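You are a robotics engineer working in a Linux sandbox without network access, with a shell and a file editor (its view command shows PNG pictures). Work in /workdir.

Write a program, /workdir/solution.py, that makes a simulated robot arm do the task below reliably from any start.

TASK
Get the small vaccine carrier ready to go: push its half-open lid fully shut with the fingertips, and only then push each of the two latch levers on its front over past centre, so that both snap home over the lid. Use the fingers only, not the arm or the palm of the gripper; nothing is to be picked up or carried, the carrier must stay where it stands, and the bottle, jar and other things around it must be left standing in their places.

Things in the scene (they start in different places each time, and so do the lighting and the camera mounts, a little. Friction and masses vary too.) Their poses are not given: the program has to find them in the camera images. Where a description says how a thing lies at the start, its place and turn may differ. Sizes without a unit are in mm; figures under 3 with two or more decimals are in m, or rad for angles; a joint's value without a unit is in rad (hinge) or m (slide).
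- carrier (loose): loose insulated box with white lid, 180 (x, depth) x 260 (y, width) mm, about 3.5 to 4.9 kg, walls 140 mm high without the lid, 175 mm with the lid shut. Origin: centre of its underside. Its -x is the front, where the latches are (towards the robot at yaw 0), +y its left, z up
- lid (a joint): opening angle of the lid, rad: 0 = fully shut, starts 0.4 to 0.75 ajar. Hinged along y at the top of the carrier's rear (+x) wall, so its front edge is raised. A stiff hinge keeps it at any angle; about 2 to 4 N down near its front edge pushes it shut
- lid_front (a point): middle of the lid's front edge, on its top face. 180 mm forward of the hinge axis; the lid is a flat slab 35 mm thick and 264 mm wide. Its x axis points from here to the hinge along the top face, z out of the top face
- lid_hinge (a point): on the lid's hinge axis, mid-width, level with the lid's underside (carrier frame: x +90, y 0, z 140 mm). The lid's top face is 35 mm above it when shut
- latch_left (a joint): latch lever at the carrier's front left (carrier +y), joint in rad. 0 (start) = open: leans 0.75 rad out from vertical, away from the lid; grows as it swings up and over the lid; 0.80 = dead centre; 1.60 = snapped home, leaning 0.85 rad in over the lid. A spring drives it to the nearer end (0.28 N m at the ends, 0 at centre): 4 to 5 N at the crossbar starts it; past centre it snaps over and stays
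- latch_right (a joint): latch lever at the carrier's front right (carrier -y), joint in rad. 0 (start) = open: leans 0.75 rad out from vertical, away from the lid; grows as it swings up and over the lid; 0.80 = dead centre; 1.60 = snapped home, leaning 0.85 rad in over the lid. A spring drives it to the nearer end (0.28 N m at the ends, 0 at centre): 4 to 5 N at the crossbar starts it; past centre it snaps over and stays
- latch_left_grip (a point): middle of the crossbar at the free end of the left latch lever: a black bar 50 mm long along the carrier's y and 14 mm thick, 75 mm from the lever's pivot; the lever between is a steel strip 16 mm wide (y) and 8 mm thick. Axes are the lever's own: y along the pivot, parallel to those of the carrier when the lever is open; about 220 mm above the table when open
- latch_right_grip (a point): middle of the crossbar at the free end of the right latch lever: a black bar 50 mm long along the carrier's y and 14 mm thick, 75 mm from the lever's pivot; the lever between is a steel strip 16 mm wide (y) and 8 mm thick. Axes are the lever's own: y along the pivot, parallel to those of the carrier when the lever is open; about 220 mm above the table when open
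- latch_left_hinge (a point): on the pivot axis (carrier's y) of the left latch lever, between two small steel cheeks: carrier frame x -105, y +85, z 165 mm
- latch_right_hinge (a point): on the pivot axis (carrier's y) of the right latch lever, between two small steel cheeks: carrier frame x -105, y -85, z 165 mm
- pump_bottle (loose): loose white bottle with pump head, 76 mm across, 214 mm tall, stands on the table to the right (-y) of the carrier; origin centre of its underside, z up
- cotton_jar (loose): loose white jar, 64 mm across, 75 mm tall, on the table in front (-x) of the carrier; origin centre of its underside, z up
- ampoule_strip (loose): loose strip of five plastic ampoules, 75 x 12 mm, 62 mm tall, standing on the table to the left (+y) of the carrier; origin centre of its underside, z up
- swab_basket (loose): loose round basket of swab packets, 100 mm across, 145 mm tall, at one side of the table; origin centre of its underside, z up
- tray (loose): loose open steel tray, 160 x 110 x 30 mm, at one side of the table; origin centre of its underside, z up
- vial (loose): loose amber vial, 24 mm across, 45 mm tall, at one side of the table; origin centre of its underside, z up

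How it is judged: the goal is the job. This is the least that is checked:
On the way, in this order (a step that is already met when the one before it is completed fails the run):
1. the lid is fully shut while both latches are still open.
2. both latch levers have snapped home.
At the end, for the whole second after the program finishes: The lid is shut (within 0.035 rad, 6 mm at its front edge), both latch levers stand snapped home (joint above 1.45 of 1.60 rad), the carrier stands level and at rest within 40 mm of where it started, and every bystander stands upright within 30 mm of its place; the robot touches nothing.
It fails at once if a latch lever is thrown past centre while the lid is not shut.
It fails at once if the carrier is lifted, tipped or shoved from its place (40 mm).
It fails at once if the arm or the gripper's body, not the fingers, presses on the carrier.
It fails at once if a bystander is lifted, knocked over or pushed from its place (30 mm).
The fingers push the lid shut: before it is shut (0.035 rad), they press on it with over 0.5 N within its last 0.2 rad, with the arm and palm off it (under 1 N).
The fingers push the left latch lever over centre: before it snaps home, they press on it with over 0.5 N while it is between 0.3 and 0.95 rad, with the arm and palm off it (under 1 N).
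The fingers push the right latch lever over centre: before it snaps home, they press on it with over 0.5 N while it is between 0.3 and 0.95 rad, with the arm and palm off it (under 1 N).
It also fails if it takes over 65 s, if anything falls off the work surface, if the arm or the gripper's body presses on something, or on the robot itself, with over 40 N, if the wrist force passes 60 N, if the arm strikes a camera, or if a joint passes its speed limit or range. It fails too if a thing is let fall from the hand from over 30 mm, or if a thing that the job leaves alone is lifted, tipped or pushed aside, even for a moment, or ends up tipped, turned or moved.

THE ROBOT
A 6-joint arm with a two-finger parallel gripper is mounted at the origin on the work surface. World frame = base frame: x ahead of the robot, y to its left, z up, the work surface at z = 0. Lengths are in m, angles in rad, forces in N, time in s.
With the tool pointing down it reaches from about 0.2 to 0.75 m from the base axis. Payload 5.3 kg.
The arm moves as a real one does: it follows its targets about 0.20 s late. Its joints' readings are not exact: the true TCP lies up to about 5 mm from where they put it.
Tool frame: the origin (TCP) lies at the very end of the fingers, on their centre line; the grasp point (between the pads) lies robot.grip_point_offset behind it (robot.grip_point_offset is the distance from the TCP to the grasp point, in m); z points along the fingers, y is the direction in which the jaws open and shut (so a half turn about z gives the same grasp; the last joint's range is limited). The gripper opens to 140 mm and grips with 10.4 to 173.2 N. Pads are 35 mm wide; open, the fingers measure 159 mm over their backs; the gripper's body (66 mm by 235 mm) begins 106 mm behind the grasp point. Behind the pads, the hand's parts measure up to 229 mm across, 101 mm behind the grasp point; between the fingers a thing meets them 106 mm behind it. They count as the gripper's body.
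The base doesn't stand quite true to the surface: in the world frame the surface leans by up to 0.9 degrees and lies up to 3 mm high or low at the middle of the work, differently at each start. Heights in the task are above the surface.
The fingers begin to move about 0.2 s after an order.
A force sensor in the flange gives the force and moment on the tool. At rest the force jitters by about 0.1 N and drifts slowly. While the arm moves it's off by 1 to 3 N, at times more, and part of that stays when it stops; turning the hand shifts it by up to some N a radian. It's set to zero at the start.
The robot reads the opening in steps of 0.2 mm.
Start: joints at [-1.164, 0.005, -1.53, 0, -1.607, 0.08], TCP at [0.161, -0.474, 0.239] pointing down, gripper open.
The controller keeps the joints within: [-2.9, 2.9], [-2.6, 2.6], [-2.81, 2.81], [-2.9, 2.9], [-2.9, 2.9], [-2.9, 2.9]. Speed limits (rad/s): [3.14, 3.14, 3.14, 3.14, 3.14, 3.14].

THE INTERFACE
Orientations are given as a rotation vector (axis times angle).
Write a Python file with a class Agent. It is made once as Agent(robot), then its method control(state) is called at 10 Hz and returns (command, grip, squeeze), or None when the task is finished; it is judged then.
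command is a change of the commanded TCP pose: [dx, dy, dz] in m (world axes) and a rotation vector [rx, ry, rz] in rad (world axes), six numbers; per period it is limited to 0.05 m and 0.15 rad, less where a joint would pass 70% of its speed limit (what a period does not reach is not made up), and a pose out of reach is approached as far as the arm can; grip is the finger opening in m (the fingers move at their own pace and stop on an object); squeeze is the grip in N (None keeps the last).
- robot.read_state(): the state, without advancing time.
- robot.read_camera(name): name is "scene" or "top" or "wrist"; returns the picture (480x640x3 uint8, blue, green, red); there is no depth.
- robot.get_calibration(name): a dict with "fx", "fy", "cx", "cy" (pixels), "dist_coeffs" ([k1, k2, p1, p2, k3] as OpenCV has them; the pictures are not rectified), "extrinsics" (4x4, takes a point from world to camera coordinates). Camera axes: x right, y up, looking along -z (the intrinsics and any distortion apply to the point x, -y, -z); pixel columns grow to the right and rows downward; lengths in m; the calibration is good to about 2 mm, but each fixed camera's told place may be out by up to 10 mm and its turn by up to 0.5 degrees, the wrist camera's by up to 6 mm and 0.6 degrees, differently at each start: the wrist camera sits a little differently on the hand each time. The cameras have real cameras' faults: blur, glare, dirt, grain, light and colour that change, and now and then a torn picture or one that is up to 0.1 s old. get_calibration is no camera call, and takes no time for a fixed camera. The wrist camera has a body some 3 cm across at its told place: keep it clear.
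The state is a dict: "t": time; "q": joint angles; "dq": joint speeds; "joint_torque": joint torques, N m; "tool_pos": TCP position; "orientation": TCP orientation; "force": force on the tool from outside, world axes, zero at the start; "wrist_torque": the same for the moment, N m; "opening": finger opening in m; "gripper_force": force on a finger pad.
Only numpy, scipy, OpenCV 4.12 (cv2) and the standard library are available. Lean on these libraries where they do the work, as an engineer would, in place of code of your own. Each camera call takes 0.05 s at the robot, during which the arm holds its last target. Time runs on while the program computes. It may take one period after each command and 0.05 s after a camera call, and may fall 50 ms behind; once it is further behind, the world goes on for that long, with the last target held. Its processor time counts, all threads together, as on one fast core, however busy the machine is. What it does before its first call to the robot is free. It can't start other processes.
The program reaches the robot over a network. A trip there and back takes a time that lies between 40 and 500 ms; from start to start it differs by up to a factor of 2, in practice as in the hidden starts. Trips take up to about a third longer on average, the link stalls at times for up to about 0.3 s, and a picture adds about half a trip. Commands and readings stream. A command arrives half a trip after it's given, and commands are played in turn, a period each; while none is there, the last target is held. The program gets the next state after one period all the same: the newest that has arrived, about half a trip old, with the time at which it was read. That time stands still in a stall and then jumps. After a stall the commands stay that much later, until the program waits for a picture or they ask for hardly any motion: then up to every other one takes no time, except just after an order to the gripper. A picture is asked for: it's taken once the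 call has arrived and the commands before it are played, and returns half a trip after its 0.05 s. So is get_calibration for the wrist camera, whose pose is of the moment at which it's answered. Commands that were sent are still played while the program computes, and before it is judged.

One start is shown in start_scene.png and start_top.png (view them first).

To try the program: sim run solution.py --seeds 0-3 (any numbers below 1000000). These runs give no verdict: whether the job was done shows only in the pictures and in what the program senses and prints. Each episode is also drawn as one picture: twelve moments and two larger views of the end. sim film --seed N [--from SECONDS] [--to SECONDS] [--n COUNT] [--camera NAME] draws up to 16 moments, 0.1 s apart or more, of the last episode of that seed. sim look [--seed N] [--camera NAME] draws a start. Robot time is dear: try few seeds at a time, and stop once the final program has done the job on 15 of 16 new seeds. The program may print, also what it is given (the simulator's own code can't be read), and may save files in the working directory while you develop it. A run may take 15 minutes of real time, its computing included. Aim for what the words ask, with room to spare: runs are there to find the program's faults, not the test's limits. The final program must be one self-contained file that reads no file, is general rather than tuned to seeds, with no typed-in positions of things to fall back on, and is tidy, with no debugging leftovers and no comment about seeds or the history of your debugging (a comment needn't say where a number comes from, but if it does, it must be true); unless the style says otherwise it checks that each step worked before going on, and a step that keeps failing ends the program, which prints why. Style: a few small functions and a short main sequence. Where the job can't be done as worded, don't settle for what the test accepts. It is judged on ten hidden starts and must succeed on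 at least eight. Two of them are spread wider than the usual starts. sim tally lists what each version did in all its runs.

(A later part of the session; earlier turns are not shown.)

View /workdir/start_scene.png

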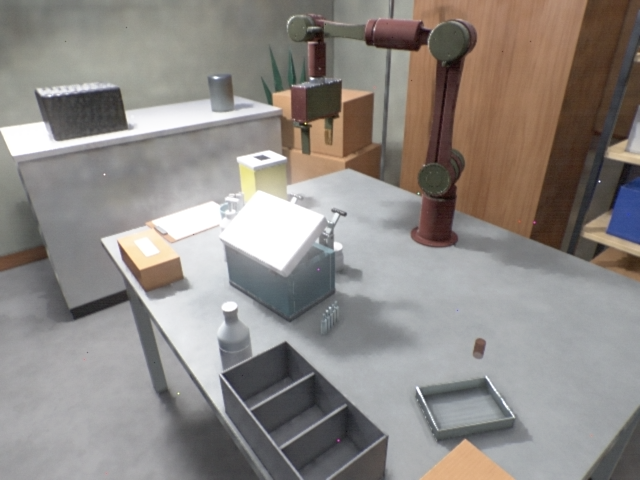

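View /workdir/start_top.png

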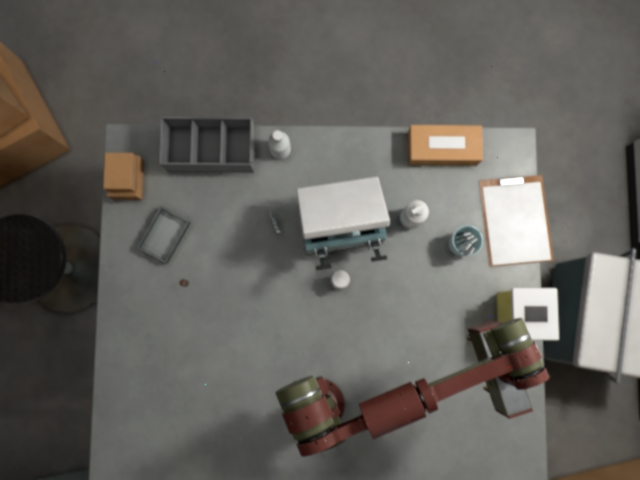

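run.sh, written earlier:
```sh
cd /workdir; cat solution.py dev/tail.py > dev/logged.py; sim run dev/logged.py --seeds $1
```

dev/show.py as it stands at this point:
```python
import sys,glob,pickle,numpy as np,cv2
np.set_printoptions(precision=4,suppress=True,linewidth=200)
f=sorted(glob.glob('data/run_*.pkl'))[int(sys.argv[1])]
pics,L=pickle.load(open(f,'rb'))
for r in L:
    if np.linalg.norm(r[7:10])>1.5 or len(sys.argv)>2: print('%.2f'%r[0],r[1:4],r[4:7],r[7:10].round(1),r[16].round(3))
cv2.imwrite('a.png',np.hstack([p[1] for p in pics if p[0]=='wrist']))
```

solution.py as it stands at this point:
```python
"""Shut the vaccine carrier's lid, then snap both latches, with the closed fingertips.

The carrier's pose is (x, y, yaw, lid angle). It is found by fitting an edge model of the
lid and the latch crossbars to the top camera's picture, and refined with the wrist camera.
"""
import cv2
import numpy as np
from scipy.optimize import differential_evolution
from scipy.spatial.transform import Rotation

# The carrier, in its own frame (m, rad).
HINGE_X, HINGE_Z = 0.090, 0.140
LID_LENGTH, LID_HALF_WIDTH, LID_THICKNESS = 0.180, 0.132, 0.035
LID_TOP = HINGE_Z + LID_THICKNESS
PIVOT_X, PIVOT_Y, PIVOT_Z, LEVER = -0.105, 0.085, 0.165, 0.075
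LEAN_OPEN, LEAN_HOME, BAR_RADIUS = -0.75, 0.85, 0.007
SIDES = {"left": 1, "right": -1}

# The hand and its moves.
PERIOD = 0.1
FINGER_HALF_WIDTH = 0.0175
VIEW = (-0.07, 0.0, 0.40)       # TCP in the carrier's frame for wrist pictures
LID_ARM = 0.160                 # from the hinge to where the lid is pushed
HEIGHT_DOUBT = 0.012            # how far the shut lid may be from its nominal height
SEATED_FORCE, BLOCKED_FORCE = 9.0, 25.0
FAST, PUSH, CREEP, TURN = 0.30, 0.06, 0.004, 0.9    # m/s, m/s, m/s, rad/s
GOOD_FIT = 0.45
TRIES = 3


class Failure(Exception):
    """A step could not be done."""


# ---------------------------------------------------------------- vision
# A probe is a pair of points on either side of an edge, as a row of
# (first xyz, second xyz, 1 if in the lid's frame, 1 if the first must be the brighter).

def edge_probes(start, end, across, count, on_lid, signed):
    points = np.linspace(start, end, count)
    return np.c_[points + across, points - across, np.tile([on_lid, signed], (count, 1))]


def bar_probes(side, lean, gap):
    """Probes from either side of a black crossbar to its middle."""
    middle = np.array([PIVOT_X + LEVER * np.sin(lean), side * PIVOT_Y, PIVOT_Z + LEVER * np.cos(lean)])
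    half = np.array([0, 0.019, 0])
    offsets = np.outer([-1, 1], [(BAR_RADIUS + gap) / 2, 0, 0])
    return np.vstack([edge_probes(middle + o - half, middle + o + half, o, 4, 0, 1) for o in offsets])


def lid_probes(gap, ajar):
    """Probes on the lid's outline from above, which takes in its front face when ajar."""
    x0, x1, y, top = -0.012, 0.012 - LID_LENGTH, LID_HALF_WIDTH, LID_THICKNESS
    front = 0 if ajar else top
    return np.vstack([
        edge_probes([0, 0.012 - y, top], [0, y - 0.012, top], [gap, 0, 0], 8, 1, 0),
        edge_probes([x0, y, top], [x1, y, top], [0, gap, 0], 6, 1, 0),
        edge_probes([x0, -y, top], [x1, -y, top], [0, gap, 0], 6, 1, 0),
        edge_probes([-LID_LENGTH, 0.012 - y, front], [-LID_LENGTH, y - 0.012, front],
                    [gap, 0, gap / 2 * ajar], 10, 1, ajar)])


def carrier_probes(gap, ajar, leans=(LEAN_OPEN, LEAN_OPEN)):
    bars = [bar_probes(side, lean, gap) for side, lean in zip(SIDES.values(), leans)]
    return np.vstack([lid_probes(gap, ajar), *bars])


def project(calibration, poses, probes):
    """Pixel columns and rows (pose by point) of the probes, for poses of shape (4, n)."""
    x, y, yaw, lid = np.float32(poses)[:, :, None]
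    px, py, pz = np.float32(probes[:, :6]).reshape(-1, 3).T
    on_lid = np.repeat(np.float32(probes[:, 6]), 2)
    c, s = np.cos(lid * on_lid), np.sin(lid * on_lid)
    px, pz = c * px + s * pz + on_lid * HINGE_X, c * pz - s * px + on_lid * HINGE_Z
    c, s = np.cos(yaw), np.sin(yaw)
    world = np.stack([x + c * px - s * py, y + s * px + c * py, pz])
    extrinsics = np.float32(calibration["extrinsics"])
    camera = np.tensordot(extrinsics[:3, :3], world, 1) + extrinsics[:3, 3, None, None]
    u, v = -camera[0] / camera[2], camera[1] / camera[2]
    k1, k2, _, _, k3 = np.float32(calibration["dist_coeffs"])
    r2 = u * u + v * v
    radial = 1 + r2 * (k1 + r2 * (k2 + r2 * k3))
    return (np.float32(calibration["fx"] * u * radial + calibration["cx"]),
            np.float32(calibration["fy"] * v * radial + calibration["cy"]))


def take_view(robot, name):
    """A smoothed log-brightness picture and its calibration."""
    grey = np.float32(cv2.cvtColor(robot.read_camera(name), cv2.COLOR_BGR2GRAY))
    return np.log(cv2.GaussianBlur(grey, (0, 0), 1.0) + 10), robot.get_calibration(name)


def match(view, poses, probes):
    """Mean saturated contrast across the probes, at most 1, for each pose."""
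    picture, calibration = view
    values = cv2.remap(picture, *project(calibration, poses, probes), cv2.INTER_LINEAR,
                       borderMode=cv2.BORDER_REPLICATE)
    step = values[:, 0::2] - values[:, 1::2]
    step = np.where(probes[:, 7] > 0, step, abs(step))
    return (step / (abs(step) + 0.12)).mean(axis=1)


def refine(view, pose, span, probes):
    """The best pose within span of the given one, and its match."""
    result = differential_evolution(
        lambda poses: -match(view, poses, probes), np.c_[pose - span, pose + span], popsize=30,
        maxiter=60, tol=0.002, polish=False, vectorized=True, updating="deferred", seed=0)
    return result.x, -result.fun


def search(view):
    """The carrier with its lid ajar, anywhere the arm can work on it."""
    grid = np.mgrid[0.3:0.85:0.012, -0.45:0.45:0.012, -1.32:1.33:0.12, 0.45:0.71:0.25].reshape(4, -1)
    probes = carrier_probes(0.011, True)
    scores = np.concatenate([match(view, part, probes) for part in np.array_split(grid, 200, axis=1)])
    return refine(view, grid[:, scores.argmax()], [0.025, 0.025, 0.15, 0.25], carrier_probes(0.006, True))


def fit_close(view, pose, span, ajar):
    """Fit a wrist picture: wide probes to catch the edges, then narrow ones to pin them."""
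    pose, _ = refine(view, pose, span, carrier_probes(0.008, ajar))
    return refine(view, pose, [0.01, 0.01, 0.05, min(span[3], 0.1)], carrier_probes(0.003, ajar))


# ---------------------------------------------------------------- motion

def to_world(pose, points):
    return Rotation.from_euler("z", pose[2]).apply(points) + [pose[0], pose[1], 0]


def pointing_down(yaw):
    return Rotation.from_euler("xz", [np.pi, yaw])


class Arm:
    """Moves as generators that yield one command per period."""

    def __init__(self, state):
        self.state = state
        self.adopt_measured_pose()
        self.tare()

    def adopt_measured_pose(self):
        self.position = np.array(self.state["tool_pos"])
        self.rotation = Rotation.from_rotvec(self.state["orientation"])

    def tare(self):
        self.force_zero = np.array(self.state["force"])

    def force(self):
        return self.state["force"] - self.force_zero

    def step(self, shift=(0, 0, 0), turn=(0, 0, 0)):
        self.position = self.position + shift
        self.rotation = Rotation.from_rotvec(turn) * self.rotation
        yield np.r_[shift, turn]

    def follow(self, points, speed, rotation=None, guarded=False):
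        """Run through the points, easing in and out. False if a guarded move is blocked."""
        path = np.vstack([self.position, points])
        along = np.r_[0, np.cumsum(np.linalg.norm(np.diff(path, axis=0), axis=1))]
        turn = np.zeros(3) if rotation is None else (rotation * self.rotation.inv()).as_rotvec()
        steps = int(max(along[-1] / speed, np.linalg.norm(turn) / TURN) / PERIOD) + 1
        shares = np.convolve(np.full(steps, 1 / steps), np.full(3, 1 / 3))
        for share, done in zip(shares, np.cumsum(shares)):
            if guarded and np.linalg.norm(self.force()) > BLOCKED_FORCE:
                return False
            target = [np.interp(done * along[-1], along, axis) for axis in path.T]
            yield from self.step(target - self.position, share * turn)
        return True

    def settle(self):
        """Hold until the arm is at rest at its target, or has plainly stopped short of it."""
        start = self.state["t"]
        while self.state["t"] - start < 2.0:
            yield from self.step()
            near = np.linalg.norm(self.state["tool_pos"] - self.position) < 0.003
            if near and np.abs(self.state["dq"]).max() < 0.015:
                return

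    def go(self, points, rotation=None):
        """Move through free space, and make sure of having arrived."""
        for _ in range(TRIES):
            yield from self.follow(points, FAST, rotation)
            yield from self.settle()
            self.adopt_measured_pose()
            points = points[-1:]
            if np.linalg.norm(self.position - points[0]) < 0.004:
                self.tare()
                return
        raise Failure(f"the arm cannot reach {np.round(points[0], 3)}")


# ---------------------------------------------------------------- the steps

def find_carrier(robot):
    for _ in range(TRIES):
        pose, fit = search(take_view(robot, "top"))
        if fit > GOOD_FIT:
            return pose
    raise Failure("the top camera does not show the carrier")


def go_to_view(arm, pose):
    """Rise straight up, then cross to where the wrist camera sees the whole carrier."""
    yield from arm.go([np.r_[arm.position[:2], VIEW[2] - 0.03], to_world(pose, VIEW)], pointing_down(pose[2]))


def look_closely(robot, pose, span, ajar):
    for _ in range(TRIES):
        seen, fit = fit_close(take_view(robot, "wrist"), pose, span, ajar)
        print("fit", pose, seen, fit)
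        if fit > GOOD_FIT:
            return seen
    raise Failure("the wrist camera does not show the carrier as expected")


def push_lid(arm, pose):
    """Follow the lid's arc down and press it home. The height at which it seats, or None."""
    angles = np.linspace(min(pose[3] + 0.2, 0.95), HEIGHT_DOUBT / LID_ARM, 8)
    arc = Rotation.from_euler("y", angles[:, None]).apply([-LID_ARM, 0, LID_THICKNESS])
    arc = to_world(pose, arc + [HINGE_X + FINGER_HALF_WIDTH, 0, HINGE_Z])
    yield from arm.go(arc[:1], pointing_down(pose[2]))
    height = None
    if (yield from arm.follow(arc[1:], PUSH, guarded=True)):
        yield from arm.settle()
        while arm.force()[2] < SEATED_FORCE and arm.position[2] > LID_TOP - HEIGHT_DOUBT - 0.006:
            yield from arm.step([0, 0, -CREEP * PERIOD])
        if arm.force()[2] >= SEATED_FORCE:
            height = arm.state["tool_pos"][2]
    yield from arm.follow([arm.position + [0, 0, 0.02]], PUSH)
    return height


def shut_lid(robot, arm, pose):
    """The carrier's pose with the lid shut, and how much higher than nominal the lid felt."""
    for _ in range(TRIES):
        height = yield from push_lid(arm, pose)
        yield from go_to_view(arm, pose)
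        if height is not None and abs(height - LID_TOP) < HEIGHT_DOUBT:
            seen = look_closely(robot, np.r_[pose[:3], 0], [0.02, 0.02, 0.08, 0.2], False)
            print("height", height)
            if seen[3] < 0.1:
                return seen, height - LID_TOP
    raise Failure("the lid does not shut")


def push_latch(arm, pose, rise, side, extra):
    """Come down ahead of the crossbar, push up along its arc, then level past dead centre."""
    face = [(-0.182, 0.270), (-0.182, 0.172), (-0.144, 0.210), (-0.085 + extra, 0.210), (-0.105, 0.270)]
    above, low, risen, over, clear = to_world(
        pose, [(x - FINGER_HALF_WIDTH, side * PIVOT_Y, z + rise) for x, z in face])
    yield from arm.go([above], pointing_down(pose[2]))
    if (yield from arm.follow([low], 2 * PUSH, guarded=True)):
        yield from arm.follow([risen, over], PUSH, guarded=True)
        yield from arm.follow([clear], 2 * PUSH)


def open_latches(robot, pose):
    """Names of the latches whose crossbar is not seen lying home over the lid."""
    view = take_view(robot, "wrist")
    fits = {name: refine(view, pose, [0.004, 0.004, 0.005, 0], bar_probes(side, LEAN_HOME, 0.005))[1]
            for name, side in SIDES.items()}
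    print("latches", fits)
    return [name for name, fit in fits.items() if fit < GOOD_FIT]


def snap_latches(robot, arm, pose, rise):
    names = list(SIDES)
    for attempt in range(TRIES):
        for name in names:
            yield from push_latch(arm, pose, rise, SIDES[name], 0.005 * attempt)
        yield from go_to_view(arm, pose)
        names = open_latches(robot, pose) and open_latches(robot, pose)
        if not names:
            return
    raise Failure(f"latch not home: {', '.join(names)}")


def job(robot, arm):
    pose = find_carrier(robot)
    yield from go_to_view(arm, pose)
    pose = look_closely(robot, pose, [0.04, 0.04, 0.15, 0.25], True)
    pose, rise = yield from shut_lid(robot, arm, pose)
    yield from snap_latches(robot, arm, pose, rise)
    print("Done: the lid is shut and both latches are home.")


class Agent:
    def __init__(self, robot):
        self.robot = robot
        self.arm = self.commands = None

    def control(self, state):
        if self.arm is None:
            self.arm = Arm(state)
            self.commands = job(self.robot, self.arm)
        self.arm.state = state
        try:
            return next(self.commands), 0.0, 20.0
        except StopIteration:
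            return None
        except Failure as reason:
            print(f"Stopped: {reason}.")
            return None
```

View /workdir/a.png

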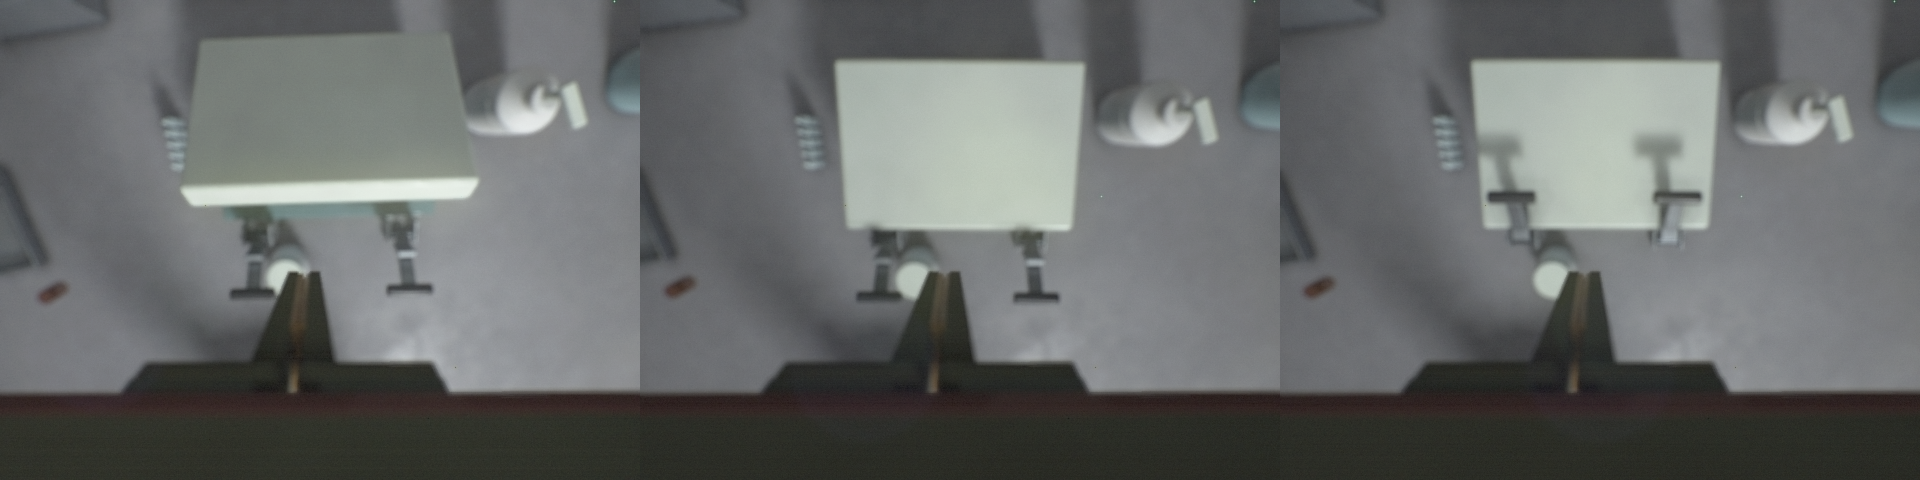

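```bash
cd /workdir; python3 - <<'E'
import glob,pickle,numpy as np
_,L=pickle.load(open(sorted(glob.glob('data/run_*.pkl'))[-1],'rb'))
q2,q3=L[:,11],L[:,12]; r=np.hypot(L[:,1],L[:,2]); z=L[:,3]
A=np.r_[np.c_[-np.sin(q2),-np.sin(q2+q3),0*z],np.c_[np.cos(q2),np.cos(q2+q3),1+0*z]]
s,res,*_=np.linalg.lstsq(A,np.r_[r,z],rcond=None);print(s,np.sqrt(res/len(A)))
for h in(.4,.37,.3): print(h,np.sqrt((s[0]+s[1])**2-(h-s[2])**2))
E
python3 - <<'E'
s=open('/workdir/solution.py').read()
def rep(a,b):
    global s
    assert s.count(a)==1,a
    s=s.replace(a,b)
rep('''HEIGHT_DOUBT = 0.012            # how far the shut lid may be from its nominal height
SEATED_FORCE, BLOCKED_FORCE = 9.0, 25.0
''','''HEIGHT_DOUBT = 0.014            # how far the shut lid may be from its nominal height
PRESS_LEAD = 0.0025             # how far a press may be commanded ahead of the measured TCP
SEATED_FORCE, BLOCKED_FORCE = 8.0, 25.0
''')
rep('''TRIES = 3
''','''TRIES = 3
LAST_START = 52.0               # s; a push begun later might overrun the time allowed
''')
rep('''    def go(self, points''','''    def press_down(self, lowest):
        """Creep down to a hard stop and return its height, or None if there is none.

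        Bounding the command's lead over the measured TCP bounds the force on a slow link.
        """
        start = self.state["t"]
        while self.force()[2] < SEATED_FORCE:
            height = self.state["tool_pos"][2]
            if height < lowest or self.state["t"] - start > 15.0:
                return None
            drop = np.clip(self.position[2] - (height - PRESS_LEAD), 0, CREEP * PERIOD)
            yield from self.step([0, 0, -drop])
        return self.state["tool_pos"][2]

    def go(self, points''')
rep('''        while arm.force()[2] < SEATED_FORCE and arm.position[2] > LID_TOP - HEIGHT_DOUBT - 0.006:
            yield from arm.step([0, 0, -CREEP * PERIOD])
        if arm.force()[2] >= SEATED_FORCE:
            height = arm.state["tool_pos"][2]
''','''        height = yield from arm.press_down(LID_TOP - HEIGHT_DOUBT)
''')
rep('''    for _ in range(TRIES):
        height = yield''','''    for _ in range(TRIES):
        check_time(arm, "shut the lid")
        height = yield''')
rep('''        for name in names:
''','''        for name in names:
            check_time(arm, f"snap the {name} latch")
''')
rep('''def find_carrier''','''def check_time(arm, purpose):
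    if arm.state["t"] > LAST_START:
        raise Failure(f"no time is left to {purpose}")


def find_carrier''')
rep('''    face = [(-0.182, 0.270), (-0.182, 0.172), (-0.144, 0.210), (-0.085 + extra, 0.210), (-0.105, 0.270)]
    above, low, risen, over, clear = to_world(
        pose, [(x - FINGER_HALF_WIDTH, side * PIVOT_Y, z + rise) for x, z in face])
''','''    leading_edge = [(-0.182, 0.270), (-0.182, 0.172), (-0.140, 0.214), (-0.120, 0.220),
                    (-0.080 + extra, 0.215), (-0.105, 0.270)]
    above, low, *stroke, clear = to_world(
        pose, [(x - FINGER_HALF_WIDTH, side * PIVOT_Y, z + rise) for x, z in leading_edge])
''')
rep("arm.follow([risen, over], PUSH","arm.follow(stroke, PUSH")
rep('''    fits = {name: refine(view, pose, [0.004, 0.004, 0.005, 0], bar_probes(side, LEAN_HOME, 0.005))[1]
            for name, side in SIDES.items()}
    print("latches", fits)
    return [name for name, fit in fits.items() if fit < GOOD_FIT]
''','''
    def fit(side, lean):
        return refine(view, pose, [0.006, 0.006, 0.005, 0], bar_probes(side, lean, 0.005))[1]

    print("latches", np.array([[fit(s, l) for l in (LEAN_HOME, LEAN_OPEN)] for s in (1, -1)]).ravel())
    return [name for name, side in SIDES.items()
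            if fit(side, LEAN_HOME) < max(GOOD_FIT, fit(side, LEAN_OPEN))]
''')
rep("0.005 * attempt","0.004 * attempt")
open('/workdir/solution.py','w').write(s)
E
for s in 10 11 21 33; do sh dev/run.sh $s; done
```

```text
[-0.32333822  0.47135081  0.57304748] [0.10610895]
0.4 nan
0.37 nan
0.3 nan
seed 10: ran (29.22 s, 0.66 s of it while the program computed)
  peaks (forces smoothed over 0.04 s; joint_speed as a share of its limit): {'wrist_N': 14.72, 'joint_speed': 0.28}
  printed:
    fit [ 0.5783 -0.1614 -0.7388  0.721 ] [ 0.5845 -0.1614 -0.7259  0.5363] 0.6457511782646179
    fit [ 0.5845 -0.1614 -0.7259  0.    ] [ 0.5845 -0.1619 -0.7257 -0.0555] 0.7598745226860046
    height 0.17134651995828193
    latches [0.8401 0.0927 0.8293 0.0144]
    Done: the lid is shut and both latches are home.
    data/run_1799217738392129044.pkl
seed 10 drawn, picture: /workdir/pics/film_3_10.png
1 run
seed 11: ran (29.58 s, 0.44 s of it while the program computed)
  peaks (forces smoothed over 0.04 s; joint_speed as a share of its limit): {'wrist_N': 13.07, 'joint_speed': 0.29}
  printed:
    fit [ 0.5957 -0.1107 -0.3173  0.5886] [ 0.6056 -0.1133 -0.3011  0.5399] 0.6051619648933411
    fit [ 0.6056 -0.1133 -0.3011  0.    ] [ 0.6052 -0.1148 -0.3024 -0.0801] 0.7511469721794128
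    height 0.16883121144734534
    latches [0.8549 0.0406 0.8152 0.0352]
    Done: the lid is shut and both latches are home.
    data/run_1799217771288592158.pkl
seed 11 drawn, picture: /workdir/pics/film_4_11.png
1 run
seed 21: ran (29.72 s, 0.6 s of it while the program computed)
  peaks (forces smoothed over 0.04 s; joint_speed as a share of its limit): {'wrist_N': 15.65, 'joint_speed': 0.29}
  printed:
    fit [0.5581 0.2292 0.3484 0.7164] [0.5474 0.215  0.3674 0.6899] 0.6445106267929077
    fit [0.5474 0.215  0.3674 0.    ] [ 0.5482  0.2147  0.3662 -0.0386] 0.7676649689674377
    height 0.17176811181028137
    latches [0.819  0.0382 0.8152 0.0534]
    Done: the lid is shut and both latches are home.
    data/run_1799217801629468762.pkl
seed 21 drawn, picture: /workdir/pics/film_5_21.png
1 run
seed 33: ran (30.27 s, 0.47 s of it while the program computed)
  peaks (forces smoothed over 0.04 s; joint_speed as a share of its limit): {'wrist_N': 17.69, 'joint_speed': 0.29}
  printed:
    fit [ 0.6291  0.0542 -0.4145  0.607 ] [ 0.6378  0.0524 -0.4213  0.5396] 0.6784024238586426
    fit [ 0.6378  0.0524 -0.4213  0.    ] [ 0.6381  0.0513 -0.4153 -0.0437] 0.7853782773017883
    height 0.16881489320517715
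    latches [0.8447 0.0375 0.8391 0.0596]
    Done: the lid is shut and both latches are home.
    data/run_1799217832274884439.pkl
seed 33 drawn, picture: /workdir/pics/film_6_33.png
1 run
<stdin>:6: RuntimeWarning: invalid value encountered in sqrt
```

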